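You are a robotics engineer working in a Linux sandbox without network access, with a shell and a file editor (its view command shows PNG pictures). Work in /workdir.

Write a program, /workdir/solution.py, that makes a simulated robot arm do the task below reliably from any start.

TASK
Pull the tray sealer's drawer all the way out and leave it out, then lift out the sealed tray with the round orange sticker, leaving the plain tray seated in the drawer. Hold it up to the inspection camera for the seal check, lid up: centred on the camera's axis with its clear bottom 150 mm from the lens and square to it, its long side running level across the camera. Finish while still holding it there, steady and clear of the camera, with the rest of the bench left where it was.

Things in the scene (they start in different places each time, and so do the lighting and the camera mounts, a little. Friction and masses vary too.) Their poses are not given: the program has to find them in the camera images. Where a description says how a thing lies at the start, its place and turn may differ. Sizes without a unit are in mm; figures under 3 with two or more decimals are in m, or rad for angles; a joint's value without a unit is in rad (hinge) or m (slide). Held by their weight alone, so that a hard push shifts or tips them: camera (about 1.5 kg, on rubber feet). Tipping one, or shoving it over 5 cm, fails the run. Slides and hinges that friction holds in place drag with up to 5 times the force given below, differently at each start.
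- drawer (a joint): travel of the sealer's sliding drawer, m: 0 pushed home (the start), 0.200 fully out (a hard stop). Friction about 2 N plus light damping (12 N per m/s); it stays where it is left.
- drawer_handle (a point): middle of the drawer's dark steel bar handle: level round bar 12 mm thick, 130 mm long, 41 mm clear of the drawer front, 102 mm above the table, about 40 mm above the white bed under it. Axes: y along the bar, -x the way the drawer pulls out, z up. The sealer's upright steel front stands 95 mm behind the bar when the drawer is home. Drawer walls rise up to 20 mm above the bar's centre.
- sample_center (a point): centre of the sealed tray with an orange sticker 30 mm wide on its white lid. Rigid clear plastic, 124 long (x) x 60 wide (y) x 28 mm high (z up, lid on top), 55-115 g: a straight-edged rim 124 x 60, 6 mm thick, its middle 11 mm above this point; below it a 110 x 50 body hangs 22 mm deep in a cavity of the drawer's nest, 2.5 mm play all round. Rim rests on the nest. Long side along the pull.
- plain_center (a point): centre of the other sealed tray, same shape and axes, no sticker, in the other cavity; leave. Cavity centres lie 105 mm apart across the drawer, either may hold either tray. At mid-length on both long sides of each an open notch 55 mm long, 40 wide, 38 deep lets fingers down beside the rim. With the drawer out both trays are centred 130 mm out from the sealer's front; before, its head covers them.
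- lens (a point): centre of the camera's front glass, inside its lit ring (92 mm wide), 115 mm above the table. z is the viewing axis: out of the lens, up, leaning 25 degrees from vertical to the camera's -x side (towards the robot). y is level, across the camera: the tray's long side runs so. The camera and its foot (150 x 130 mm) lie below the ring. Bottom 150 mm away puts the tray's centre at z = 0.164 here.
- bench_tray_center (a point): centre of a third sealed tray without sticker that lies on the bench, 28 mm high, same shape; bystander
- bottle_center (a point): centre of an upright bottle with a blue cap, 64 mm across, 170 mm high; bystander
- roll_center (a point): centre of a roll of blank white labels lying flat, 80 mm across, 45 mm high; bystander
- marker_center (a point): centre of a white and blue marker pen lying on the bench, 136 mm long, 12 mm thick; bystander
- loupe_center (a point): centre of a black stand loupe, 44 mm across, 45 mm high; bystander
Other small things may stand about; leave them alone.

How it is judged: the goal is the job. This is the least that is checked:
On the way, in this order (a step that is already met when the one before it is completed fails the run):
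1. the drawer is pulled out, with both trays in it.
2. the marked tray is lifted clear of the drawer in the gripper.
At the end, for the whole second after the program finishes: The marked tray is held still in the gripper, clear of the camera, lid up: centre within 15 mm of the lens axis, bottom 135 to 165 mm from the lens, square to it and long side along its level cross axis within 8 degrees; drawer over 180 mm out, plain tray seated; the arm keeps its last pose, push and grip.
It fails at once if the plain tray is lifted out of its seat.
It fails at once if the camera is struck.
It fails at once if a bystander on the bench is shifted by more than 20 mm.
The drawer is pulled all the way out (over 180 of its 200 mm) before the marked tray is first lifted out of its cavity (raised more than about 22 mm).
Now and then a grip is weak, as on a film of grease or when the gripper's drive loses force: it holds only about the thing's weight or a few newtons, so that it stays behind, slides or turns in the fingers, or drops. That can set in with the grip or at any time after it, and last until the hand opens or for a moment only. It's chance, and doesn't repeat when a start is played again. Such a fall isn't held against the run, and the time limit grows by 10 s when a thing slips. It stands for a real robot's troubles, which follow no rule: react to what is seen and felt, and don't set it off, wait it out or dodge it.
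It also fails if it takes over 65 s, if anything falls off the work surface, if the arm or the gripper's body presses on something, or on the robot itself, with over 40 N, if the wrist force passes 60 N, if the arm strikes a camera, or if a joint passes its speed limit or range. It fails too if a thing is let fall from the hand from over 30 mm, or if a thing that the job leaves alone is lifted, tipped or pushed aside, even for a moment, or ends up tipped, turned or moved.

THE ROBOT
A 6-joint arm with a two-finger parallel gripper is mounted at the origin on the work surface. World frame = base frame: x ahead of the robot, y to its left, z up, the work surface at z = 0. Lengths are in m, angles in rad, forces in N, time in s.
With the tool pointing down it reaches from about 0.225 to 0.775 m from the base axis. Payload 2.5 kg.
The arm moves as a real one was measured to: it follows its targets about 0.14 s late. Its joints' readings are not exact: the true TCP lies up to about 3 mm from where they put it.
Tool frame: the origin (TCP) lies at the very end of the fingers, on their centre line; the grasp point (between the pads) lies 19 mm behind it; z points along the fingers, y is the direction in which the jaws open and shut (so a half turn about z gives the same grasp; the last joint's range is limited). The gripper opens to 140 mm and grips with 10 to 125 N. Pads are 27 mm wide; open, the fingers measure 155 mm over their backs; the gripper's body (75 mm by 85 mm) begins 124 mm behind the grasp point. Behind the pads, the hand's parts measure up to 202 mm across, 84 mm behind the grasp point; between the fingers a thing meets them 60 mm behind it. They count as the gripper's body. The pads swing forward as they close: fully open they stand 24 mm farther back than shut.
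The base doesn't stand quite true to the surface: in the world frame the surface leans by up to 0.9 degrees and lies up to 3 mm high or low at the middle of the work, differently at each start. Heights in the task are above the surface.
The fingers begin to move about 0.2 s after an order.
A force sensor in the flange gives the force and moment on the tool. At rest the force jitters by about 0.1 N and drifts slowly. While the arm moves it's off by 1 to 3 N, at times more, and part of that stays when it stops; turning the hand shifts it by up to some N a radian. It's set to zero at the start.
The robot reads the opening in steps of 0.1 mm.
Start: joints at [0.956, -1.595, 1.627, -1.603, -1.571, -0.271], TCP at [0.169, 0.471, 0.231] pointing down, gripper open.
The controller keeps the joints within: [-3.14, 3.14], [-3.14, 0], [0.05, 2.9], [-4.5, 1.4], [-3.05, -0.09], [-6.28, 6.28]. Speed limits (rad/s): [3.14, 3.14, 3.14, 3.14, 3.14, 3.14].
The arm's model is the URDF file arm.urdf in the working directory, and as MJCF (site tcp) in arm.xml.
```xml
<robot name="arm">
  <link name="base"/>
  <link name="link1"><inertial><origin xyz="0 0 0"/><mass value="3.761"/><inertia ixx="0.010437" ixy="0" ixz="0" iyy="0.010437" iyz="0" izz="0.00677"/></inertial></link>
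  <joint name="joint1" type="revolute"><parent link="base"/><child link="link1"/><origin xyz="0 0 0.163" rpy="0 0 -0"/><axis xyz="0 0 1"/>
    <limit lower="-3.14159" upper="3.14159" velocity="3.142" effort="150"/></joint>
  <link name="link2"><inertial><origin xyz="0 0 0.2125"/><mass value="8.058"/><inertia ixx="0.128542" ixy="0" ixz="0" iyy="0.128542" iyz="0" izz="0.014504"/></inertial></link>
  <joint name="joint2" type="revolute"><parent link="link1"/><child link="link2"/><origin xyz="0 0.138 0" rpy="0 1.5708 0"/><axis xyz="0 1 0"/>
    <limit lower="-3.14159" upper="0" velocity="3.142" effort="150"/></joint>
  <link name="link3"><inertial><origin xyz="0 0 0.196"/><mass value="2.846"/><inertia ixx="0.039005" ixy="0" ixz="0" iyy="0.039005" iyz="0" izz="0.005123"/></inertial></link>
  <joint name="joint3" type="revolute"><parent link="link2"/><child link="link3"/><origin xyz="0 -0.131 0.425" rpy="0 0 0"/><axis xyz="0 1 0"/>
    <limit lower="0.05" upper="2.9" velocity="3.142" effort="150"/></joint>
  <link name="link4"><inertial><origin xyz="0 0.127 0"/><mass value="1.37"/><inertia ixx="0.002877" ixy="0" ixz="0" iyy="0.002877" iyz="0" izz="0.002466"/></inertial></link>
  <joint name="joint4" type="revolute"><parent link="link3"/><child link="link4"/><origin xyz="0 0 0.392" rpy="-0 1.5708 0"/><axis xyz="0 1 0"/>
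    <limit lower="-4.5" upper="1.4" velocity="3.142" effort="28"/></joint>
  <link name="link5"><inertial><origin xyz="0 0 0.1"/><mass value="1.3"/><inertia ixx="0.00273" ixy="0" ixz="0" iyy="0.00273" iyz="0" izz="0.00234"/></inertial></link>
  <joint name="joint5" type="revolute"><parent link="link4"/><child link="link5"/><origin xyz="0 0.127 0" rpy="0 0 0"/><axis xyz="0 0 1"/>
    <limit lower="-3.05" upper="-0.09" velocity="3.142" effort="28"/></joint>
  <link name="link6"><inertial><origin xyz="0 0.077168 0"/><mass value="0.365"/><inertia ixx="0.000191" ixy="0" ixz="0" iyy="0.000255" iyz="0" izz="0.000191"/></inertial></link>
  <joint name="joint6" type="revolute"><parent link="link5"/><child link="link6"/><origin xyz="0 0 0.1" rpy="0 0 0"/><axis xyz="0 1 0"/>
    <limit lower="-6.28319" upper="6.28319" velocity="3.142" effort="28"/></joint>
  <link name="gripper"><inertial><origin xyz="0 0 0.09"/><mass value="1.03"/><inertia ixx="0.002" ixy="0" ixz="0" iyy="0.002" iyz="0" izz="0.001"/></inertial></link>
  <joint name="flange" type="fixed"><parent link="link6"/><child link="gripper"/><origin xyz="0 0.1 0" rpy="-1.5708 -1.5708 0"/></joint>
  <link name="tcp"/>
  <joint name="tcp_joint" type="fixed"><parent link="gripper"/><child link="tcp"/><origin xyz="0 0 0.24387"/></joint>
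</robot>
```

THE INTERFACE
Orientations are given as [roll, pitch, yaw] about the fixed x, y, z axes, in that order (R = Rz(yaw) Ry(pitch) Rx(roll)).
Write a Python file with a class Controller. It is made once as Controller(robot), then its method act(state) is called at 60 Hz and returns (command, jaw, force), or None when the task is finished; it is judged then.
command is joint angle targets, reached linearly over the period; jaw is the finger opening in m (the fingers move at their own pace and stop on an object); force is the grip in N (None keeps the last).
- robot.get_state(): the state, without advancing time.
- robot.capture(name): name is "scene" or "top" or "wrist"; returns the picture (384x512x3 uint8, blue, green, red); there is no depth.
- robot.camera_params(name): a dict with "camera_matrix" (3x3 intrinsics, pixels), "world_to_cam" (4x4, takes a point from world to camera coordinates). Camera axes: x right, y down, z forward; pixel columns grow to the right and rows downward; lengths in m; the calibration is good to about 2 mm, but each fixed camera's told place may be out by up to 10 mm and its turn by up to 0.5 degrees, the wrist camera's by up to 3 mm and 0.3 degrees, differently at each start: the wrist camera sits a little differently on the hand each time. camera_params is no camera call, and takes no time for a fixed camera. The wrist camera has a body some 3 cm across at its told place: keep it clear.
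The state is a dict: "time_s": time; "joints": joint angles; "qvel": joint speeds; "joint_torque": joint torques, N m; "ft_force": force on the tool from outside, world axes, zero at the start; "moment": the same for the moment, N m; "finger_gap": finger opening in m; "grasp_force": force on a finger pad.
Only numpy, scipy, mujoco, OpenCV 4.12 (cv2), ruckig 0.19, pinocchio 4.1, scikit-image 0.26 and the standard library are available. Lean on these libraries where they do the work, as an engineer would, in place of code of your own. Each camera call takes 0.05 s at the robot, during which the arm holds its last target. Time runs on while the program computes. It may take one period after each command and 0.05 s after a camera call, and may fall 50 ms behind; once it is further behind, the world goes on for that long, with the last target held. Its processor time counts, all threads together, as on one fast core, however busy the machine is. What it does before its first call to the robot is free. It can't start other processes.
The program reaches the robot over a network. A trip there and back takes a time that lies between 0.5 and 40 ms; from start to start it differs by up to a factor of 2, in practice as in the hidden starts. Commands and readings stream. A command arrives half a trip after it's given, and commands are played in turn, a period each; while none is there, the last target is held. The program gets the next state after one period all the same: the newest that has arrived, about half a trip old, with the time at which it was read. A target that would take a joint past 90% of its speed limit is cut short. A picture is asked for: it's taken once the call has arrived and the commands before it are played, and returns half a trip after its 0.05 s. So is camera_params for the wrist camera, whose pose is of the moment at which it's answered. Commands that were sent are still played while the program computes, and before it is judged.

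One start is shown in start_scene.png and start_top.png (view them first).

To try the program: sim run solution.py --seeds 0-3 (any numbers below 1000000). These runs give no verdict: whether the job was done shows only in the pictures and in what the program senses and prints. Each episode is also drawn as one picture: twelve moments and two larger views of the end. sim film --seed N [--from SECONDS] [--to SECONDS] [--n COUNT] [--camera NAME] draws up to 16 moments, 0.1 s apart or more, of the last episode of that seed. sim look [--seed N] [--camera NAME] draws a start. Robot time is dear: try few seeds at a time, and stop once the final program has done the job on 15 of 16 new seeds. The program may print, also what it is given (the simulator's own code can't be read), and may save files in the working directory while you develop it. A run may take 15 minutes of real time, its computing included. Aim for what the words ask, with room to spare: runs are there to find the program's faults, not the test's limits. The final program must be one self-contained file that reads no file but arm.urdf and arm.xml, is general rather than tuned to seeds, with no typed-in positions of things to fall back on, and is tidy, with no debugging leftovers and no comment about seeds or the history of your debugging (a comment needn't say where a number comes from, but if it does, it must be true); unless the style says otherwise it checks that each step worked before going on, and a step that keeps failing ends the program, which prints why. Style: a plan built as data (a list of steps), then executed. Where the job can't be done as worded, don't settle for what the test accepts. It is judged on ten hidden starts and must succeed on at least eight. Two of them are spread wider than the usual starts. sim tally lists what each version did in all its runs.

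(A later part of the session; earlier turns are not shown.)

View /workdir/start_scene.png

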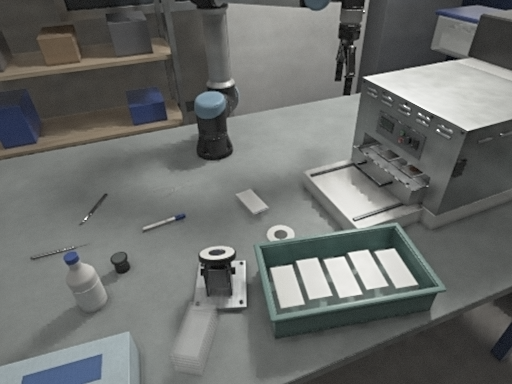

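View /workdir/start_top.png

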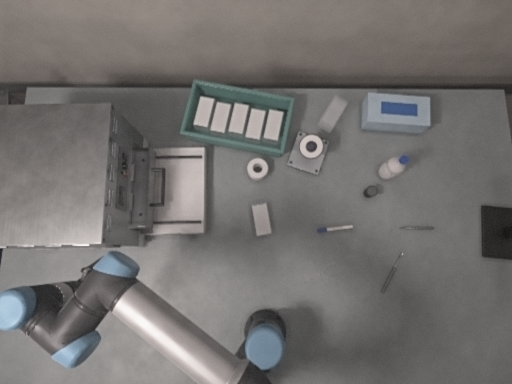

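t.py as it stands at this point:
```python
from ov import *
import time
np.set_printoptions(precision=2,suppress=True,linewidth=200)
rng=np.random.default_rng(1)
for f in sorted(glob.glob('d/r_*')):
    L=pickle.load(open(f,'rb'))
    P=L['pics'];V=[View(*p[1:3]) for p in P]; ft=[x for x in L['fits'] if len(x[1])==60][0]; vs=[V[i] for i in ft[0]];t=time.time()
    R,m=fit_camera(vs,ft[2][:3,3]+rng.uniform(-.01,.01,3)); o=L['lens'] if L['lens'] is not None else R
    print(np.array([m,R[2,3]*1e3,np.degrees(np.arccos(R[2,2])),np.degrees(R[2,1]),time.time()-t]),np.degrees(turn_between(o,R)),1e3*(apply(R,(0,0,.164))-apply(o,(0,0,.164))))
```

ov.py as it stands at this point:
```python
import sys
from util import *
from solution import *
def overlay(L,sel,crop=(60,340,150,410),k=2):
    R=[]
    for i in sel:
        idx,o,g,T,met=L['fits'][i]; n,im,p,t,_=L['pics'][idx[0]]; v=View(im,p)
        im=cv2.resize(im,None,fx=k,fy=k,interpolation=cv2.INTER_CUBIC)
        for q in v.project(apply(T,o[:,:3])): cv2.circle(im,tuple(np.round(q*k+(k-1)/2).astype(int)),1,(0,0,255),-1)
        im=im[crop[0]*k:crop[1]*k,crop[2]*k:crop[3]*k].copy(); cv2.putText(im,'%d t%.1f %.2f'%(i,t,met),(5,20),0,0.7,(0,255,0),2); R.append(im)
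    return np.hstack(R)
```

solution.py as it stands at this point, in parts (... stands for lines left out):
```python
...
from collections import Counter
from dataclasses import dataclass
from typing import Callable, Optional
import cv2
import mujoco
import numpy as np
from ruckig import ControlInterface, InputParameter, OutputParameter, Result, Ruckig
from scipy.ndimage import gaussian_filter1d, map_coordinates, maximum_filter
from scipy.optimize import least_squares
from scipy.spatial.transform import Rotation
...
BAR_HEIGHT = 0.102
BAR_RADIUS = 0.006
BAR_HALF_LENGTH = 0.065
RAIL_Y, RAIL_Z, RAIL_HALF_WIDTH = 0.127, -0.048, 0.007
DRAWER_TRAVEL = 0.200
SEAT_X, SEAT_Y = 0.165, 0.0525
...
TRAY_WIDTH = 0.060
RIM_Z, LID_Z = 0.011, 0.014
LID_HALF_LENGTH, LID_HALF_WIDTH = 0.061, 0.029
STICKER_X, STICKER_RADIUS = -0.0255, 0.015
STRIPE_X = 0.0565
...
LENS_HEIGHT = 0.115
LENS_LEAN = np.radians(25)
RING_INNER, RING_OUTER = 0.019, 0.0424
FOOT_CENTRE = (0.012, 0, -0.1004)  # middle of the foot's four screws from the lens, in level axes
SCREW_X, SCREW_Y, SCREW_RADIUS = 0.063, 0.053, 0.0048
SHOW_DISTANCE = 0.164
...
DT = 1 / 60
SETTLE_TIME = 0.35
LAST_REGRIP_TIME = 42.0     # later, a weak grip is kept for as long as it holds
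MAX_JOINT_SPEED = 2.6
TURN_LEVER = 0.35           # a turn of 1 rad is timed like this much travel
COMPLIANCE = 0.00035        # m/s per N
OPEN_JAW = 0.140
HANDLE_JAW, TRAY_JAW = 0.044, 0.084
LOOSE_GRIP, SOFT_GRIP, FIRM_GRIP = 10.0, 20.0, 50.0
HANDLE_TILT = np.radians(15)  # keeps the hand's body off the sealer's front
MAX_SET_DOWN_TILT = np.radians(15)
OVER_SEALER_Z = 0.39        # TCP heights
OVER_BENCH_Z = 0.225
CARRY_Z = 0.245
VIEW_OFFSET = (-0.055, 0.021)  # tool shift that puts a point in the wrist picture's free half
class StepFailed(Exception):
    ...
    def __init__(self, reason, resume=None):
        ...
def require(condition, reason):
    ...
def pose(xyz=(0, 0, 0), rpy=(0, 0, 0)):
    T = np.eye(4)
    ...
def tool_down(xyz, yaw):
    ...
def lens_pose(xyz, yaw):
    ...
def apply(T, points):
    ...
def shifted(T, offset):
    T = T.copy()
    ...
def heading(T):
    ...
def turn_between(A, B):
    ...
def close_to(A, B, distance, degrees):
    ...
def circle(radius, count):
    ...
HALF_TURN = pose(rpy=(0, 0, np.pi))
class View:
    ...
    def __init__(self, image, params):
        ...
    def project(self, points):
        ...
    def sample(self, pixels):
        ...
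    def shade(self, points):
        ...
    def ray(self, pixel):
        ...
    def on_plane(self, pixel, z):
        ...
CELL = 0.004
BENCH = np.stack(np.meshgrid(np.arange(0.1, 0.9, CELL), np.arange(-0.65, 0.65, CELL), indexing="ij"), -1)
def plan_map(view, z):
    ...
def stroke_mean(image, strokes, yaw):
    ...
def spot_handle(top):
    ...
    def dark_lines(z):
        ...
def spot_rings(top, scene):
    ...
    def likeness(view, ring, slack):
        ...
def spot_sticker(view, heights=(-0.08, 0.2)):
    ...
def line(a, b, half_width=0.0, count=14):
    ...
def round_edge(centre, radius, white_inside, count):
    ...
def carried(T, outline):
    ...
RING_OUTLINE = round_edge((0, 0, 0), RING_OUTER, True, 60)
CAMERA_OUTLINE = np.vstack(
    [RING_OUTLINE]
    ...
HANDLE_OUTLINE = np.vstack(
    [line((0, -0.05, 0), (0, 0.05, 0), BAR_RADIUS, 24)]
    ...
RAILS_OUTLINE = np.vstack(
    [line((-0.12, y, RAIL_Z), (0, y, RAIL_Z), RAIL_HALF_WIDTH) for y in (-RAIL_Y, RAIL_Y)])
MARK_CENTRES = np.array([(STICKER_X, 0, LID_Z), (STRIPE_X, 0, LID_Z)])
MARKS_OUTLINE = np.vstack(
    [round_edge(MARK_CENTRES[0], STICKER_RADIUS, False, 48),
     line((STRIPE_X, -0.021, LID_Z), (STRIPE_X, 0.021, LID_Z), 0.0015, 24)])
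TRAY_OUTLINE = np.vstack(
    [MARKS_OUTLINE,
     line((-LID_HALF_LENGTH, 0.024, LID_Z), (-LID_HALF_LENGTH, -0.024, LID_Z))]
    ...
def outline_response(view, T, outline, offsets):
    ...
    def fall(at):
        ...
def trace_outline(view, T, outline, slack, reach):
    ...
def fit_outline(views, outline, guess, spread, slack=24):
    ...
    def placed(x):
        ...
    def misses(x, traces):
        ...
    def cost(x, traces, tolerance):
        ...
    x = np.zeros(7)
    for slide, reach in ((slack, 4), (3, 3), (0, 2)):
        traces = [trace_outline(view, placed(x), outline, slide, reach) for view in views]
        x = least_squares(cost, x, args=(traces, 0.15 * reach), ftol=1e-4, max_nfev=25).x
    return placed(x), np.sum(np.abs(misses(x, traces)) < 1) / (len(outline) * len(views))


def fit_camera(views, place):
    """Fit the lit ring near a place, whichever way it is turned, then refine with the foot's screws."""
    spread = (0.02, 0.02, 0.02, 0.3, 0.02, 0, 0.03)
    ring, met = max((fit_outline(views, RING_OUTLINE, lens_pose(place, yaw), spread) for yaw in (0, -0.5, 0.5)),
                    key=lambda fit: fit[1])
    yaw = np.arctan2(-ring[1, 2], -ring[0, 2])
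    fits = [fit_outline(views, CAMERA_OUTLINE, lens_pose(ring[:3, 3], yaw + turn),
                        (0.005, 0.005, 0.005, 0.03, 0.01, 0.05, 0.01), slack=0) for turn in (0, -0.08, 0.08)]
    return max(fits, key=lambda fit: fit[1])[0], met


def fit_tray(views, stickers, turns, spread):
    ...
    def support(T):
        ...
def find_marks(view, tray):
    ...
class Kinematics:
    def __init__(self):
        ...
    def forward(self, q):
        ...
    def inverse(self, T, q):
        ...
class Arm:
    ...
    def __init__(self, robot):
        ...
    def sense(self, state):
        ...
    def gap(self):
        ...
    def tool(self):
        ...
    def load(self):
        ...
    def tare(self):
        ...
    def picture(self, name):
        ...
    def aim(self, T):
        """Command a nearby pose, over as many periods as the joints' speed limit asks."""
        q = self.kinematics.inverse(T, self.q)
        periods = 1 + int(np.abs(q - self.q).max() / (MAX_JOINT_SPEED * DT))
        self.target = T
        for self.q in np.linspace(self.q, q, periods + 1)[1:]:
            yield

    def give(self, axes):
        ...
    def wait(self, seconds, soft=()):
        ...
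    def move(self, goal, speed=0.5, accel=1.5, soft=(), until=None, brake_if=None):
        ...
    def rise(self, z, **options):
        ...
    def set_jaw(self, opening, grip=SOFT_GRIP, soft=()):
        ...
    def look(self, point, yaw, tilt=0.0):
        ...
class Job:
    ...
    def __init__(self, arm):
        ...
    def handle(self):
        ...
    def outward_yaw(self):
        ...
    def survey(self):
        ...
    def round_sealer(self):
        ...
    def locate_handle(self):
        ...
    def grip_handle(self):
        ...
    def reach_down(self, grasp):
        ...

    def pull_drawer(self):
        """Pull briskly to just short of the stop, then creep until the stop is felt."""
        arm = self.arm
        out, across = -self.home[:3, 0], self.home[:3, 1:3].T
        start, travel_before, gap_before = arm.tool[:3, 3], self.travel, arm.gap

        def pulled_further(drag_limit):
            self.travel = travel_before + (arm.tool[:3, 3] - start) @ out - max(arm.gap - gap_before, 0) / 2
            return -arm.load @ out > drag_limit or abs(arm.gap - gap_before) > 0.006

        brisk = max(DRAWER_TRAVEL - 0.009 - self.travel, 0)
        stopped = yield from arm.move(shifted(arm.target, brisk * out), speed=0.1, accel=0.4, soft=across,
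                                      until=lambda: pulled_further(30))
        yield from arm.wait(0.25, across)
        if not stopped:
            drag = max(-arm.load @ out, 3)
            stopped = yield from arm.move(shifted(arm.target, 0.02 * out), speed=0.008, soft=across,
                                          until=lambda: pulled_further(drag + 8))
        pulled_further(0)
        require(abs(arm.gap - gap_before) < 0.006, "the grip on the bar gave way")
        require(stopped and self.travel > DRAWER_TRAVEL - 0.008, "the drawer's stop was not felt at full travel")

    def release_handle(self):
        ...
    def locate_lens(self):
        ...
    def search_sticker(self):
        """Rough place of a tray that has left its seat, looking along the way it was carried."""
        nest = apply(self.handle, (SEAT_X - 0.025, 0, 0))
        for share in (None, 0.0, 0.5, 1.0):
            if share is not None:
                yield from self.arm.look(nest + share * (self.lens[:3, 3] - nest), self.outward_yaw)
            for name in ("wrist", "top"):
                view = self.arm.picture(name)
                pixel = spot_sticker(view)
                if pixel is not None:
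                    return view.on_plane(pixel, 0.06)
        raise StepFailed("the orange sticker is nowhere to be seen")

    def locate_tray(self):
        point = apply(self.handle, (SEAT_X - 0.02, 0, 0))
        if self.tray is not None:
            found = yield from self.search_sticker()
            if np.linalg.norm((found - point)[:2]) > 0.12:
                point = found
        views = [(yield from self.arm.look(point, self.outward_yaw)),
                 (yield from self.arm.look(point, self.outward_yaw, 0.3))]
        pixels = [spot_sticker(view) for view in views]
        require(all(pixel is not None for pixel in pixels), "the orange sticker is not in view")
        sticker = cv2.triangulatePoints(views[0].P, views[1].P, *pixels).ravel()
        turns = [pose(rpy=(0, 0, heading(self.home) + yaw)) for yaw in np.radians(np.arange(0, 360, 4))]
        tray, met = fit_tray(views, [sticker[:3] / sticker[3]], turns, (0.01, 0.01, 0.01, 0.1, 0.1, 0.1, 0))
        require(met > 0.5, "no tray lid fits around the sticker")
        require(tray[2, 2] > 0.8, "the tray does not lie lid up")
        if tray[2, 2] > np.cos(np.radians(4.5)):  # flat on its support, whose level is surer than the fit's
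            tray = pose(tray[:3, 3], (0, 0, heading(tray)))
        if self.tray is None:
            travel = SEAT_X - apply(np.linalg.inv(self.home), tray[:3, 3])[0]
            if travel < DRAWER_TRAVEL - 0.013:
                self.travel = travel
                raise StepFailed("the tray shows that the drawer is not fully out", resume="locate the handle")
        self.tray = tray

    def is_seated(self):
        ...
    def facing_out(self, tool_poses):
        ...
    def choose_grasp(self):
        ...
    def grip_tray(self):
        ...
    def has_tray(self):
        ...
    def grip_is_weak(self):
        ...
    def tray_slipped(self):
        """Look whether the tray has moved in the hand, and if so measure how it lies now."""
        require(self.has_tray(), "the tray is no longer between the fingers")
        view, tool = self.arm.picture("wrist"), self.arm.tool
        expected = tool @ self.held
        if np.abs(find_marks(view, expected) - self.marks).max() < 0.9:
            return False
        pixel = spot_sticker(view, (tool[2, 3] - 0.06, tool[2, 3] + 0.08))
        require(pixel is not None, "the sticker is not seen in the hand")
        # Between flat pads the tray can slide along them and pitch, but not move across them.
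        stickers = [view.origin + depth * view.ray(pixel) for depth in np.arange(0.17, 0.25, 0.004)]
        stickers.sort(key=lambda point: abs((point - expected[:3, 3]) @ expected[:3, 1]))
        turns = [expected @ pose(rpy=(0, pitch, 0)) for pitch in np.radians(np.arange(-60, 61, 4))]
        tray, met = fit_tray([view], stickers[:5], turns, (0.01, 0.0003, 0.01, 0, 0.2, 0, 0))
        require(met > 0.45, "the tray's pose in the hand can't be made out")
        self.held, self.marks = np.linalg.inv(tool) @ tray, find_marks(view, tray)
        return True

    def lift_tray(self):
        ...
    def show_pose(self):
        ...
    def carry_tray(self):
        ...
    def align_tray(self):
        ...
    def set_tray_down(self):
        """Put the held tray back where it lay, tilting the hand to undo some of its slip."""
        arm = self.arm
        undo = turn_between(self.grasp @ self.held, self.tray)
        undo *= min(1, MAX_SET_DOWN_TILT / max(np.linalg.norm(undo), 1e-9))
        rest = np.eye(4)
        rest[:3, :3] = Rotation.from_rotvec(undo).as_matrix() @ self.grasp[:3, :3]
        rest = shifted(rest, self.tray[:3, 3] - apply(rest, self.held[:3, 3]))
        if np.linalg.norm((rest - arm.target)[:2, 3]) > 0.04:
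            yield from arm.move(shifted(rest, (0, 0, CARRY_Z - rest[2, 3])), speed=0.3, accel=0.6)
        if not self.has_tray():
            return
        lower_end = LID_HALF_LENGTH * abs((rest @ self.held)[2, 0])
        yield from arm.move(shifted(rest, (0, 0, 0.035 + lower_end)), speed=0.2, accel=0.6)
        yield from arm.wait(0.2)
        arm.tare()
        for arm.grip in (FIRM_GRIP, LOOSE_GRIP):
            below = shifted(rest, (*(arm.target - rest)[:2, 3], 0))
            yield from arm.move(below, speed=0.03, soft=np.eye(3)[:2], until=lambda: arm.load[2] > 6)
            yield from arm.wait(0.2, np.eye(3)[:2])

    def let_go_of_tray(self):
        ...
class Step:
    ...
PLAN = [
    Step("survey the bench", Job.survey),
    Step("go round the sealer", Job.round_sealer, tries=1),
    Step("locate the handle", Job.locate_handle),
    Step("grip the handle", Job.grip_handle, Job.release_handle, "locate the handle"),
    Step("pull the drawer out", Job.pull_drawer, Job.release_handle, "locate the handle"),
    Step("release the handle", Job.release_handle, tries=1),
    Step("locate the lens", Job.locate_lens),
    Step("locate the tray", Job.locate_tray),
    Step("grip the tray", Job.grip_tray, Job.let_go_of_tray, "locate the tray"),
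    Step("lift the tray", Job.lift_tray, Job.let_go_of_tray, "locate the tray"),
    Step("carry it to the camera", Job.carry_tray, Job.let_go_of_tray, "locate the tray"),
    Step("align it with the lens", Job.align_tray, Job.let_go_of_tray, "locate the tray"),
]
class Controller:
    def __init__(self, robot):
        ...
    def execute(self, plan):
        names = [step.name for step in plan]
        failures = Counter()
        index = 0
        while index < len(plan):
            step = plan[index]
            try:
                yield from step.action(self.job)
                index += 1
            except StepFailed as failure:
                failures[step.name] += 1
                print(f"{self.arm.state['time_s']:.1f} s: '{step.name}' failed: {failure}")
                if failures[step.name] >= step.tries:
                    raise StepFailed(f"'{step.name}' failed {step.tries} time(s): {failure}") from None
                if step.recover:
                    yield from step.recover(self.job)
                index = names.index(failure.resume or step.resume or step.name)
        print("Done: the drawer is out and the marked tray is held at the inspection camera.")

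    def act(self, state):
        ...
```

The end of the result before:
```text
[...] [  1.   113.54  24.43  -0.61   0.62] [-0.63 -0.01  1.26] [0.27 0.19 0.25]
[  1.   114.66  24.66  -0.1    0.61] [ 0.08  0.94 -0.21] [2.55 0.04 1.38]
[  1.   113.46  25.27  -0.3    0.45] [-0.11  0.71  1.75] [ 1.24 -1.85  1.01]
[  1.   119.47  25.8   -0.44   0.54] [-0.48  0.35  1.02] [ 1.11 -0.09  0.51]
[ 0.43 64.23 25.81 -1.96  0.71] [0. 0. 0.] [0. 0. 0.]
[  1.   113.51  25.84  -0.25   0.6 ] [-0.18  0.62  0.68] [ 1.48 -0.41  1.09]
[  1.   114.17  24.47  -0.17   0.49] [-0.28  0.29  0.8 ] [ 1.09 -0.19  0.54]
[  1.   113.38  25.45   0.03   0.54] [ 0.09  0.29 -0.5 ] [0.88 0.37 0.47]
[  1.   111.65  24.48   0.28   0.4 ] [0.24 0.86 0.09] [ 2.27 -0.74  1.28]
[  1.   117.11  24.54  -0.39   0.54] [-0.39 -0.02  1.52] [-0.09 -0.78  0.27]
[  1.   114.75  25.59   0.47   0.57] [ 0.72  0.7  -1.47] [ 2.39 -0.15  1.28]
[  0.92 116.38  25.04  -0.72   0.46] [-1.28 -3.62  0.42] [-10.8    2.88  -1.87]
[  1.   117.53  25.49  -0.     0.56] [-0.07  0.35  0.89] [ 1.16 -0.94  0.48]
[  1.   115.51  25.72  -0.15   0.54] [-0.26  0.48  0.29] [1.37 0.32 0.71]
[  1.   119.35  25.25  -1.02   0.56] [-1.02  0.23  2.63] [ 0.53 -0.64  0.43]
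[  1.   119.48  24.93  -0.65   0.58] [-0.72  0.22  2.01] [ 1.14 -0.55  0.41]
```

```bash
cd /workdir; cat > t.py <<'E'
from solution import *
import itertools
K=Kinematics(); q0=np.array([0.956,-1.595,1.627,-1.603,-1.571,-0.271])
def go(q,T):
    S=K.forward(q); w=turn_between(S,T)
    for s in np.linspace(0,1,25):
        X=shifted(S,s*(T-S)[:3,3]); X[:3,:3]=Rotation.from_rotvec(s*w).as_matrix()@S[:3,:3]; q=K.inverse(X,q)
    return q
def look(p,yaw,tilt): return pose(p,(np.pi+tilt,0,yaw))@pose((*VIEW_OFFSET,-max(OVER_BENCH_Z-p[2],.1)/np.cos(tilt)))
q1=go(q0,tool_down((.5,.1,.25),-np.pi/2))
for x in(.36,.42,.5,.62,.68,.72,.76):
    o=''
    for y in(-.02,-.1,-.2,-.3,-.38,-.45):
        r=''
        for Ts in([look((x,y,.115),-np.pi/2,0)],[look((x,y,.115),-np.pi/2,.35)],[lens_pose((x,y,.115),a)@pose((0,0,.144),(np.pi,0,-np.pi/2)) for a in(-.6,0,.6)]):
            try: r+='%.1f '%max(go(q1,T)[2] for T in Ts)
            except StepFailed: r+='XXX '
        o+=r+'| '
    print(x,o)
bad=0
for x,y,a in itertools.product((.40,.6),(.22,.45),(1.25,1.9)):
    H=pose((x,y,.102),(0,0,a)); f=apply(H,(-.14,0,0))[:2]; f*=min(1,.55/np.linalg.norm(f)); q=go(q0,shifted(K.forward(q0),(-.03,0,.16)))
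    G=H@pose(rpy=(0,-HANDLE_TILT,0))@tool_down((0,0,-.019),-np.pi/2)
    try:
        for i,T in enumerate([tool_down((*f,.39),a-np.pi/2),look(apply(H,(-.08,0,0)),a-np.pi/2,0),look(apply(H,(-.02,0,0)),a-np.pi/2,.3),G,shifted(G,-.2*H[:3,0]),look(apply(H,(-.055,0,0)),a+np.pi,0),look(apply(H,(-.055,0,0)),a+np.pi,.3),H@tool_down((-.035,-.055,.14),np.pi)]): q=go(q,T)
    except StepFailed as e: print(x,y,a,i,e)
E
python t.py
mk(){ (cat solution.py hook.py; cat) > $1; }
mk f2.py <<'E'
S={}
def fault(c,ph,st,r):
    t=st['time_s']; S.setdefault(ph,t)
    if ph=='carry_tray' and 'd' not in S and c.arm.target[1,3]<c.job.handle[1,3]-0.0 : S['d']=t
    if 'd' in S and t-S['d']<0.3: r=(r[0],0.062,r[2])
    return r
E
mk f4.py <<'E'
S={}
def fault(c,ph,st,r):
    t=st['time_s']; S.setdefault(ph,t)
    if ph=='carry_tray' and 0.5<t-S[ph]<0.8: r=(r[0],0.062,r[2])
    return r
E
sim run f2.py --seeds 20-21| grep -v 'printed\|mets'; sim run f4.py --seeds 102,22| grep -v 'printed\|mets'
```

```text
0.36 2.0 2.3 2.2 | 2.0 2.2 2.2 | 1.9 2.2 2.2 | 1.8 2.1 2.2 | 1.7 2.0 2.1 | 1.6 1.9 2.0 | 
0.42 1.9 2.2 2.2 | 1.9 2.2 2.2 | 1.8 2.2 2.2 | 1.7 2.1 2.1 | 1.6 1.9 2.0 | 1.5 1.8 1.9 | 
0.5 1.7 2.1 2.1 | 1.7 2.1 2.1 | 1.6 2.1 2.1 | 1.5 2.0 2.0 | 1.4 1.8 1.9 | 1.3 1.7 1.8 | 
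0.62 1.4 1.9 1.9 | 1.4 1.9 1.9 | 1.3 1.8 1.8 | 1.2 1.7 1.8 | 1.1 1.6 1.7 | 0.9 1.5 1.6 | 
0.68 1.2 1.8 1.8 | 1.2 1.8 1.8 | 1.1 1.7 1.7 | 1.0 1.6 1.6 | 0.9 1.5 1.5 | 0.7 1.4 1.4 | 
0.72 1.0 1.7 1.7 | 1.0 1.7 1.7 | 1.0 1.6 1.6 | 0.8 1.5 1.5 | 0.7 1.4 1.4 | 0.4 1.3 1.3 | 
0.76 0.8 1.5 1.6 | 0.8 1.5 1.6 | 0.8 1.5 1.5 | 0.6 1.4 1.4 | 0.3 1.3 1.3 | XXX 1.1 1.2 | 
seed 20: ran (43.86 s, 2.15 s of it while the program computed)
  peaks (forces smoothed over 0.04 s; joint_speed as a share of its limit): {'wrist_N': 20.81, 'joint_speed': 0.4}
      hand t=27.1 False [  0.4   0.3 -21.2] pitch -0.2 gap 58.3 F 50.2
    30.0 s: 'carry it to the camera' failed: the tray dropped
      hand t=39.0 False [-1.   0.  -7.6] pitch 0.4 gap 57.6 F 51.1
      hand t=42.3 False [-1.   0.  -7.6] pitch 0.4 gap 57.6 F 51.1
    Done: the drawer is out and the marked tray is held at the inspection camera.
      WEAK ('carry_tray', 29.14) ('carry_tray', 30.01) 53
      lens [ 0.6068 -0.1216  0.1188] [ 7.8 25.7] home [0.5157 0.3916 0.0995] 94.9
      tray in home [-0.4273  0.0151 -0.0743] [-9.6  1.9 30.8]
       /workdir/d/r_1799221188.079.pkl
seed 21: ran (41.48 s, 2.32 s of it while the program computed)
  peaks (forces smoothed over 0.04 s; joint_speed as a share of its limit): {'wrist_N': 19.24, 'joint_speed': 0.45}
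      hand t=27.0 False [ -0.2   0.3 -20. ] pitch -0.2 gap 58.2 F 50.1
    30.0 s: 'carry it to the camera' failed: the tray dropped
    35.5 s: 'locate the tray' failed: the orange sticker is not in view
    37.8 s: 'locate the tray' failed: the orange sticker is not in view
    40.0 s: 'locate the tray' failed: the orange sticker is not in view
    Giving up: 'locate the tray' failed 3 time(s): the orange sticker is not in view
      WEAK ('carry_tray', 29.07) ('carry_tray', 29.94) 53
      lens [ 0.5357 -0.1233  0.1164] [-2.4 24. ] home [0.4719 0.3078 0.0984] 84.0
      tray in home [-0.034   0.0511  0.0039] [-0.2 -0.   0.5]
       /workdir/d/r_1799221186.687.pkl
seed 20 drawn, picture: /workdir/pics/film_44_20.png
seed 21 drawn, picture: /workdir/pics/film_44_21.png
2 run
seed 102: ran (42.96 s, 2.54 s of it while the program computed)
  peaks (forces smoothed over 0.04 s; joint_speed as a share of its limit): {'wrist_N': 18.87, 'joint_speed': 0.44}
      hand t=27.6 False [ -0.4  -0.4 -18.4] pitch 0.4 gap 58.3 F 50.2
    28.9 s: 'carry it to the camera' failed: the tray is no longer between the fingers
      hand t=37.3 False [ -0.2  -0.5 -18.6] pitch 0.3 gap 58.3 F 50.2
      hand t=41.4 False [ -0.2  -0.5 -18.6] pitch 0.3 gap 58.3 F 50.2
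    Done: the drawer is out and the marked tray is held at the inspection camera.
      WEAK ('carry_tray', 28.28) ('carry_tray', 28.88) 37
      lens [ 0.6233 -0.2954  0.1105] [16.8 24.9] home [0.5128 0.2791 0.1016] 87.2
      tray in home [-0.0343 -0.0537 -0.0026] [ 0.3 -0.1 -0.9]
       /workdir/d/r_1799221333.578.pkl
seed 22: ran (41.86 s, 1.88 s of it while the program computed)
  peaks (forces smoothed over 0.04 s; joint_speed as a share of its limit): {'wrist_N': 16.01, 'joint_speed': 0.49}
      hand t=26.8 False [ -0.4   0.2 -19.6] pitch -0.3 gap 58.3 F 50.1
    28.1 s: 'carry it to the camera' failed: the tray is no longer between the fingers
      hand t=36.5 False [ -0.4   0.3 -19.4] pitch -0.3 gap 58.3 F 50.2
      hand t=40.4 False [ -0.4   0.3 -19.4] pitch -0.3 gap 58.3 F 50.2
    Done: the drawer is out and the marked tray is held at the inspection camera.
      WEAK ('carry_tray', 27.49) ('carry_tray', 28.09) 37
      lens [ 0.4921 -0.1988  0.1138] [-4.5 24.6] home [0.4965 0.2985 0.0986] 92.0
      tray in home [-0.0317 -0.0528 -0.0011] [-0.3 -0.1  1.3]
       /workdir/d/r_1799221338.496.pkl
seed 22 drawn, picture: /workdir/pics/film_46_22.png
seed 102 drawn, picture: /workdir/pics/film_46_102.png
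2 run
```

```bash
cd /workdir; python -c "
from ov import *
L=pickle.load(open('d/r_1799221186.687.pkl','rb'));P=L['pics']
for p in P[9:]: print(p[0],p[3],spot_sticker(View(*p[1:3])))
a=np.hstack([P[i][1] for i in(11,12,-5,-2)])
L=pickle.load(open('d/r_1799221188.079.pkl','rb'));P=L['pics']
b=np.hstack([P[i][1] for i in(0,-3,-7,-1)])
cv2.imwrite('d/m.png',np.vstack([a,b]))"
```

View /workdir/d/m.png

```text
wrist 27.0 [284.45025635 190.27095032]
wrist 31.3917 None
top 31.3917 None
wrist 33.1583 [159.25430298  42.17195129]
wrist 33.1583 [159.24772644  42.15740967]
wrist 34.4417 None
wrist 35.5333 [254.65432739 134.53413391]
wrist 35.5333 [254.63140869 134.70233154]
wrist 36.6667 None
wrist 37.7583 [254.8361969  140.30786133]
wrist 37.7583 [254.94856262 140.24455261]
wrist 38.8917 None
wrist 39.975 [254.63975525 140.84057617]
top 39.975 None
scene 39.975 None
wrist 39.975 [254.61303711 140.88644409]
```

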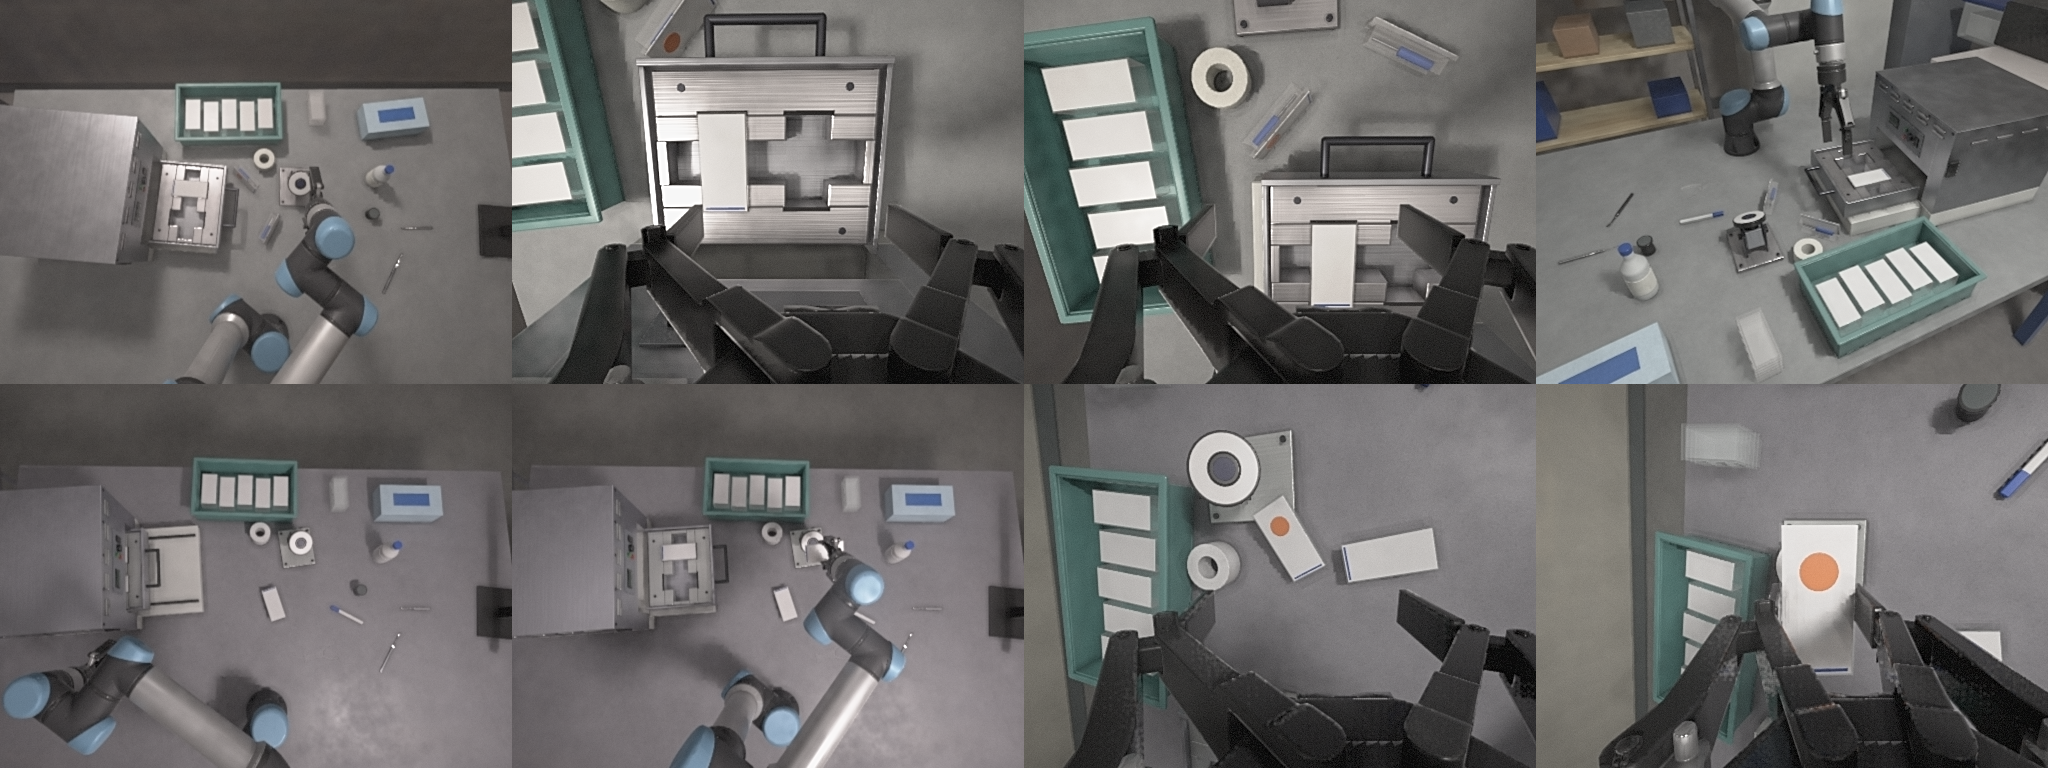

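```bash
cd /workdir; python - <<'E'
s=open('solution.py').read()
def rep(a,b):
    global s
    assert s.count(a)==1,a
    s=s.replace(a,b)
rep('''        self.held, self.marks = np.linalg.inv(tool) @ tray, find_marks(view, tray)
''','''        print(f"{self.arm.state['time_s']:.1f} s: the tray has slipped in the fingers by "
              f"{1e3 * np.linalg.norm((tray - expected)[:3, 3]):.0f} mm and "
              f"{np.degrees(np.linalg.norm(turn_between(expected, tray))):.0f} degrees")
        self.held, self.marks = np.linalg.inv(tool) @ tray, find_marks(view, tray)
''')
rep('''        print("Done: the drawer is out and the marked tray is held at the inspection camera.")''',
'''        print(f"Done: the drawer is {1e3 * self.job.travel:.0f} mm out and the marked tray is held at the camera.")''')
rep('''        for self.q in np.linspace(self.q, q, periods + 1)[1:]:
            yield''','''        for between in np.linspace(self.q, q, periods + 1)[1:]:
            self.q = between
            yield''')
rep('''        for arm.grip in (FIRM_GRIP, LOOSE_GRIP):
''','''        for grip in (FIRM_GRIP, LOOSE_GRIP):  # once it touches, a loose grip lets it settle level
            arm.grip = grip
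''')
rep('''        def pulled_further(drag_limit):
            self.travel = travel_before + (arm.tool[:3, 3] - start) @ out - max(arm.gap - gap_before, 0) / 2
            return -arm.load @ out > drag_limit or abs(arm.gap - gap_before) > 0.006
''','''        def grip_lost():
            return abs(arm.gap - gap_before) > 0.006

        def must_stop(drag_limit):
            return -arm.load @ out > drag_limit or grip_lost()
''')
rep('pulled_further(30)','must_stop(30)'); rep('pulled_further(drag + 8)','must_stop(drag + 8)')
rep('''        pulled_further(0)
        require(abs(arm.gap - gap_before) < 0.006,''','''        self.travel += (arm.tool[:3, 3] - start) @ out - max(arm.gap - gap_before, 0) / 2
        require(not grip_lost(),''')
rep('start, travel_before, gap_before = arm.tool[:3, 3], self.travel, arm.gap','start, gap_before = arm.tool[:3, 3], arm.gap')
rep('"the orange sticker is nowhere to be seen"','"no orange sticker faces up: the tray is hidden or has tumbled over"')
rep('"the orange sticker is not in view"','"the orange sticker is not seen from above"')
rep('''def fit_camera(views, place):
    """Fit the lit ring near a place, whichever way it is turned, then refine with the foot's screws."""''','''def fit_camera(views, place):
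    """Fit the lit ring near a place, then refine with the foot's screws.

    Returns the lens's pose and the share of the ring that was met.
    """''')
open('solution.py','w').write(s)
E
python -m pyflakes solution.py; awk 'length>120' solution.py; sed -n '/^class Job/,$p' solution.py
```

```text
class Job:
    """The plan's actions, and what has been learnt about the scene."""

    def __init__(self, arm):
        self.arm = arm
        self.home = None        # the handle with the drawer shut
        self.travel = 0.0       # how far the drawer is out
        self.rings = []         # candidates for the lens
        self.lens = None
        self.tray = None        # where the marked tray last lay
        self.grasp = None       # the tool when it took the tray from there
        self.held = None        # the tray in the tool frame
        self.marks = None       # pixels of the held tray's sticker and stripe

    @property
    def handle(self):
        return self.home @ pose((-self.travel, 0, 0))

    @property
    def outward_yaw(self):
        """Tool yaw that keeps the wrist camera on the side away from the sealer."""
        return heading(self.home) + np.pi

    def survey(self):
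        top, scene = self.arm.picture("top"), self.arm.picture("scene")
        self.home, self.rings = spot_handle(top), spot_rings(top, scene)
        yield
        require(self.home is not None, "no drawer handle in the top picture")
        require(self.rings, "no lit ring in the top picture")

    def round_sealer(self):
        """Go up and over the sealer's corner, to the free space in front of it."""
        arm = self.arm
        away = (arm.target[:3, 3] - apply(self.home, (0.3, 0, 0))) * (1, 1, 0)
        above = shifted(arm.target, 0.04 * away / np.linalg.norm(away))
        above[2, 3] = OVER_SEALER_Z
        arm.jaw = HANDLE_JAW
        yield from arm.wait(0.4)
        yield from arm.move(above)
        front = apply(self.home, (-0.14, 0, 0))[:2]
        front *= min(1, 0.55 / np.linalg.norm(front))
        yield from arm.move(tool_down((*front, OVER_SEALER_Z), heading(self.home) - np.pi / 2))

    def locate_handle(self):
        yaw = heading(self.home) - np.pi / 2
        views = [(yield from self.arm.look(apply(self.handle, (-0.08, 0, 0)), yaw)),
                 (yield from self.arm.look(apply(self.handle, (-0.02, 0, 0)), yaw, 0.3))]
        if self.travel == 0:
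            home, met = fit_outline(views, np.vstack([HANDLE_OUTLINE, RAILS_OUTLINE]), self.home,
                                    (0.02, 0.02, 0.01, 0, 0, 0.05, 0.005))
            require(met > 0.55, "the handle is not where the top picture showed it")
            self.home = home
        else:
            handle, met = fit_outline(views, HANDLE_OUTLINE, self.handle, (0.03, 0.003, 0.003, 0, 0, 0, 0), 40)
            require(met > 0.4, "the handle is not where it was let go")
            self.travel = (self.home[:3, 3] - handle[:3, 3]) @ self.home[:3, 0]

    def grip_handle(self):
        arm = self.arm
        grasp = self.handle @ pose(rpy=(0, -HANDLE_TILT, 0)) @ tool_down((0, 0, -0.019), -np.pi / 2)
        yield from arm.set_jaw(HANDLE_JAW)
        yield from arm.move(grasp @ pose((0, 0, -0.06)))
        yield from self.reach_down(grasp)
        yield from arm.set_jaw(0, soft=self.home[:3, :3].T)
        require(abs(arm.gap - 2 * BAR_RADIUS) < 0.005, "the fingers did not close on the bar")

    def reach_down(self, grasp):
        arm = self.arm
        yield from arm.wait(0.15)
        arm.tare()
        blocked = yield from arm.move(grasp, speed=0.06, until=lambda: np.linalg.norm(arm.load) > 7)
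        require(not blocked, "the fingers met something on the way down")
        yield from arm.wait(0.25)
        arm.tare()

    def pull_drawer(self):
        """Pull briskly to just short of the stop, then creep until the stop is felt."""
        arm = self.arm
        out, across = -self.home[:3, 0], self.home[:3, 1:3].T
        start, gap_before = arm.tool[:3, 3], arm.gap

        def grip_lost():
            return abs(arm.gap - gap_before) > 0.006

        def must_stop(drag_limit):
            return -arm.load @ out > drag_limit or grip_lost()

        brisk = max(DRAWER_TRAVEL - 0.009 - self.travel, 0)
        stopped = yield from arm.move(shifted(arm.target, brisk * out), speed=0.1, accel=0.4, soft=across,
                                      until=lambda: must_stop(30))
        yield from arm.wait(0.25, across)
        if not stopped:
            drag = max(-arm.load @ out, 3)
            stopped = yield from arm.move(shifted(arm.target, 0.02 * out), speed=0.008, soft=across,
                                          until=lambda: must_stop(drag + 8))
        self.travel += (arm.tool[:3, 3] - start) @ out - max(arm.gap - gap_before, 0) / 2
        require(not grip_lost(), "the grip on the bar gave way")
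        require(stopped and self.travel > DRAWER_TRAVEL - 0.008, "the drawer's stop was not felt at full travel")

    def release_handle(self):
        arm = self.arm
        yield from arm.wait(0.3, self.home[:3, :3].T)
        yield from arm.set_jaw(max(HANDLE_JAW, arm.gap + 0.015) if arm.jaw == 0 else arm.jaw)
        yield from arm.move(arm.target @ pose((0, 0, -max(OVER_BENCH_Z - arm.target[2, 3], 0))))

    def locate_lens(self):
        require(self.rings, "nothing else looks like the lit ring")
        guess = self.rings.pop(0)
        views = [(yield from self.arm.look(guess[:3, 3], self.outward_yaw)),
                 (yield from self.arm.look(guess[:3, 3], self.outward_yaw, 0.35))]
        lens, met = fit_camera(views, guess[:3, 3])
        require(met > 0.7 and abs(np.arccos(lens[2, 2]) - LENS_LEAN) < np.radians(3)
                and abs(lens[2, 3] - LENS_HEIGHT) < 0.015, "this is not the inspection camera's ring")
        self.lens = lens

    def search_sticker(self):
        """Rough place of a tray that has left its seat, looking along the way it was carried."""
        nest = apply(self.handle, (SEAT_X - 0.025, 0, 0))
        for share in (None, 0.0, 0.5, 1.0):
            if share is not None:
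                yield from self.arm.look(nest + share * (self.lens[:3, 3] - nest), self.outward_yaw)
            for name in ("wrist", "top"):
                view = self.arm.picture(name)
                pixel = spot_sticker(view)
                if pixel is not None:
                    return view.on_plane(pixel, 0.06)
        raise StepFailed("no orange sticker faces up: the tray is hidden or has tumbled over")

    def locate_tray(self):
        point = apply(self.handle, (SEAT_X - 0.02, 0, 0))
        if self.tray is not None:
            found = yield from self.search_sticker()
            if np.linalg.norm((found - point)[:2]) > 0.12:
                point = found
        views = [(yield from self.arm.look(point, self.outward_yaw)),
                 (yield from self.arm.look(point, self.outward_yaw, 0.3))]
        pixels = [spot_sticker(view) for view in views]
        require(all(pixel is not None for pixel in pixels), "the orange sticker is not seen from above")
        sticker = cv2.triangulatePoints(views[0].P, views[1].P, *pixels).ravel()
        turns = [pose(rpy=(0, 0, heading(self.home) + yaw)) for yaw in np.radians(np.arange(0, 360, 4))]
        tray, met = fit_tray(views, [sticker[:3] / sticker[3]], turns, (0.01, 0.01, 0.01, 0.1, 0.1, 0.1, 0))
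        require(met > 0.5, "no tray lid fits around the sticker")
        require(tray[2, 2] > 0.8, "the tray does not lie lid up")
        if tray[2, 2] > np.cos(np.radians(4.5)):  # flat on its support, whose level is surer than the fit's
            tray = pose(tray[:3, 3], (0, 0, heading(tray)))
        if self.tray is None:
            travel = SEAT_X - apply(np.linalg.inv(self.home), tray[:3, 3])[0]
            if travel < DRAWER_TRAVEL - 0.013:
                self.travel = travel
                raise StepFailed("the tray shows that the drawer is not fully out", resume="locate the handle")
        self.tray = tray

    def is_seated(self):
        x, y, z = apply(np.linalg.inv(self.handle), self.tray[:3, 3])
        return abs(x - SEAT_X) < 0.015 and abs(abs(y) - SEAT_Y) < 0.012 and abs(z) < 0.009

    def facing_out(self, tool_poses):
        """Of tool poses that do the same job, the one with the wrist camera away from the sealer."""
        return min(tool_poses, key=lambda T: T[:3, 0] @ self.home[:3, 0])

    def choose_grasp(self):
        """Across the rim, as near mid-length as keeps the hand clear of the inspection camera."""
        depth, places = (0.031, [0]) if self.is_seated() else (0.019, [0, -0.02, 0.02, -0.035, 0.035])
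        hand = np.linspace((0, -0.09, -0.09), (0, 0.09, -0.09), 13)
        for x in places:
            grasp = self.facing_out([self.tray @ tool_down((x, 0, RIM_Z - depth), yaw) for yaw in (0, np.pi)])
            if np.linalg.norm((apply(grasp, hand) - self.lens[:3, 3])[:, :2], axis=1).min() > 0.075:
                return grasp
        raise StepFailed("the tray lies too close to the inspection camera to be gripped")

    def grip_tray(self):
        arm = self.arm
        grasp = self.choose_grasp()
        approach = grasp @ pose((0, 0, -0.05))
        arm.jaw = TRAY_JAW
        yield from arm.move(shifted(approach, (0, 0, max(OVER_BENCH_Z - approach[2, 3], 0))))
        yield from arm.move(approach)
        yield from self.reach_down(grasp)
        for grip in (SOFT_GRIP, FIRM_GRIP):
            yield from arm.set_jaw(0, grip, soft=[grasp[:3, 1]])
        require(self.has_tray(), "the fingers did not close on the tray's rim")
        require(not self.grip_is_weak(), "the grip is weak")
        view, tool = arm.picture("wrist"), arm.tool
        tray, met = fit_outline([view], TRAY_OUTLINE, tool @ np.linalg.inv(grasp) @ self.tray,
                                (0.005, 0.003, 0.002, 0, 0.01, 0.003, 0), slack=10)
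        require(met > 0.4, "the tray is not seen between the fingers")
        self.grasp, self.tray, self.held = tool, tray, np.linalg.inv(tool) @ tray
        self.marks = find_marks(view, tray)

    def has_tray(self):
        return abs(self.arm.gap - TRAY_WIDTH) < 0.006

    def grip_is_weak(self):
        """True if the drive has lost force and there is time left to take a new grip."""
        return self.arm.weak_time > 0.25 and self.arm.state["time_s"] < LAST_REGRIP_TIME

    def tray_slipped(self):
        """Look whether the tray has moved in the hand, and if so measure how it lies now."""
        require(self.has_tray(), "the tray is no longer between the fingers")
        view, tool = self.arm.picture("wrist"), self.arm.tool
        expected = tool @ self.held
        if np.abs(find_marks(view, expected) - self.marks).max() < 0.9:
            return False
        pixel = spot_sticker(view, (tool[2, 3] - 0.06, tool[2, 3] + 0.08))
        require(pixel is not None, "the sticker is not seen in the hand")
        # Between flat pads the tray can slide along them and pitch, but not move across them.
        stickers = [view.origin + depth * view.ray(pixel) for depth in np.arange(0.17, 0.25, 0.004)]
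        stickers.sort(key=lambda point: abs((point - expected[:3, 3]) @ expected[:3, 1]))
        turns = [expected @ pose(rpy=(0, pitch, 0)) for pitch in np.radians(np.arange(-60, 61, 4))]
        tray, met = fit_tray([view], stickers[:5], turns, (0.01, 0.0003, 0.01, 0, 0.2, 0, 0))
        require(met > 0.45, "the tray's pose in the hand can't be made out")
        print(f"{self.arm.state['time_s']:.1f} s: the tray has slipped in the fingers by "
              f"{1e3 * np.linalg.norm((tray - expected)[:3, 3]):.0f} mm and "
              f"{np.degrees(np.linalg.norm(turn_between(expected, tray))):.0f} degrees")
        self.held, self.marks = np.linalg.inv(tool) @ tray, find_marks(view, tray)
        return True

    def lift_tray(self):
        arm = self.arm
        yield from arm.move(shifted(arm.target, (0, 0, 0.045)), speed=0.08, accel=0.5, soft=np.eye(3)[:2])
        yield from arm.wait(SETTLE_TIME)
        require(not self.tray_slipped(), "the tray slipped while it was lifted")
        require(not self.grip_is_weak(), "the grip is weak")

    def show_pose(self):
        centre = self.lens @ pose((0, 0, SHOW_DISTANCE), (0, 0, np.pi / 2))
        return self.facing_out([centre @ flip @ np.linalg.inv(self.held) for flip in (np.eye(4), HALF_TURN)])

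    def carry_tray(self):
        arm = self.arm
        stopped = ((yield from arm.rise(CARRY_Z, speed=0.25, accel=0.8, brake_if=self.grip_is_weak))
                   or (yield from arm.move(self.show_pose(), speed=0.3, accel=0.6, brake_if=self.grip_is_weak)))
        require(self.has_tray(), "the tray dropped")
        if stopped:
            yield from arm.wait(SETTLE_TIME)
            self.tray_slipped()
            raise StepFailed("the grip went weak")

    def align_tray(self):
        """Make up for any slip, until a picture shows the tray still in a sound grip."""
        arm = self.arm
        for _ in range(3):
            yield from arm.wait(0.6)
            slipped = self.tray_slipped()
            require(not self.grip_is_weak(), "the grip is weak")
            if not slipped:
                require(close_to(arm.tool, self.show_pose(), 0.003, 1), "the arm did not reach the pose")
                return
            require(apply(self.held, (0, 0, RIM_Z))[2] < -0.009 and self.held[2, 2] < -np.cos(np.radians(25)),
                    "the tray has slipped too far in the fingers")
            yield from arm.move(self.show_pose(), speed=0.1, accel=0.4)
        raise StepFailed("the tray keeps moving in the fingers")

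    def set_tray_down(self):
        """Put the held tray back where it lay, tilting the hand to undo some of its slip."""
        arm = self.arm
        undo = turn_between(self.grasp @ self.held, self.tray)
        undo *= min(1, MAX_SET_DOWN_TILT / max(np.linalg.norm(undo), 1e-9))
        rest = np.eye(4)
        rest[:3, :3] = Rotation.from_rotvec(undo).as_matrix() @ self.grasp[:3, :3]
        rest = shifted(rest, self.tray[:3, 3] - apply(rest, self.held[:3, 3]))
        if np.linalg.norm((rest - arm.target)[:2, 3]) > 0.04:
            yield from arm.move(shifted(rest, (0, 0, CARRY_Z - rest[2, 3])), speed=0.3, accel=0.6)
        if not self.has_tray():
            return
        lower_end = LID_HALF_LENGTH * abs((rest @ self.held)[2, 0])
        yield from arm.move(shifted(rest, (0, 0, 0.035 + lower_end)), speed=0.2, accel=0.6)
        yield from arm.wait(0.2)
        arm.tare()
        for grip in (FIRM_GRIP, LOOSE_GRIP):  # once it touches, a loose grip lets it settle level
            arm.grip = grip
            below = shifted(rest, (*(arm.target - rest)[:2, 3], 0))
            yield from arm.move(below, speed=0.03, soft=np.eye(3)[:2], until=lambda: arm.load[2] > 6)
            yield from arm.wait(0.2, np.eye(3)[:2])

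    def let_go_of_tray(self):
        """Set the tray down if it is still held, and back off for a new grip."""
        arm = self.arm
        if self.held is not None and self.has_tray():
            yield from self.set_tray_down()
        self.held = None
        yield from arm.set_jaw(TRAY_JAW)
        yield from arm.rise(OVER_BENCH_Z, speed=0.3)
        yield from arm.set_jaw(OPEN_JAW)


# ---------------------------------------------------------------- the plan

@dataclass(frozen=True)
class Step:
    name: str
    action: Callable
    recover: Optional[Callable] = None  # run after a failure
    resume: Optional[str] = None        # the step to take up again; by default this one
    tries: int = 3


PLAN = [
    Step("survey the bench", Job.survey),
    Step("go round the sealer", Job.round_sealer, tries=1),
    Step("locate the handle", Job.locate_handle),
    Step("grip the handle", Job.grip_handle, Job.release_handle, "locate the handle"),
    Step("pull the drawer out", Job.pull_drawer, Job.release_handle, "locate the handle"),
    Step("release the handle", Job.release_handle, tries=1),
    Step("locate the lens", Job.locate_lens),
    Step("locate the tray", Job.locate_tray),
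    Step("grip the tray", Job.grip_tray, Job.let_go_of_tray, "locate the tray"),
    Step("lift the tray", Job.lift_tray, Job.let_go_of_tray, "locate the tray"),
    Step("carry it to the camera", Job.carry_tray, Job.let_go_of_tray, "locate the tray"),
    Step("align it with the lens", Job.align_tray, Job.let_go_of_tray, "locate the tray"),
]


class Controller:
    def __init__(self, robot):
        self.arm = Arm(robot)
        self.job = Job(self.arm)
        self.periods = self.execute(PLAN)

    def execute(self, plan):
        names = [step.name for step in plan]
        failures = Counter()
        index = 0
        while index < len(plan):
            step = plan[index]
            try:
                yield from step.action(self.job)
                index += 1
            except StepFailed as failure:
                failures[step.name] += 1
                print(f"{self.arm.state['time_s']:.1f} s: '{step.name}' failed: {failure}")
                if failures[step.name] >= step.tries:
                    raise StepFailed(f"'{step.name}' failed {step.tries} time(s): {failure}") from None
                if step.recover:
                    yield from step.recover(self.job)
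                index = names.index(failure.resume or step.resume or step.name)
        print(f"Done: the drawer is {1e3 * self.job.travel:.0f} mm out and the marked tray is held at the camera.")

    def act(self, state):
        self.arm.sense(state)
        try:
            next(self.periods)
        except StopIteration:
            return None
        except StepFailed as failure:
            print(f"Giving up: {failure}")
            return None
        return self.arm.q, self.arm.jaw, self.arm.grip
```

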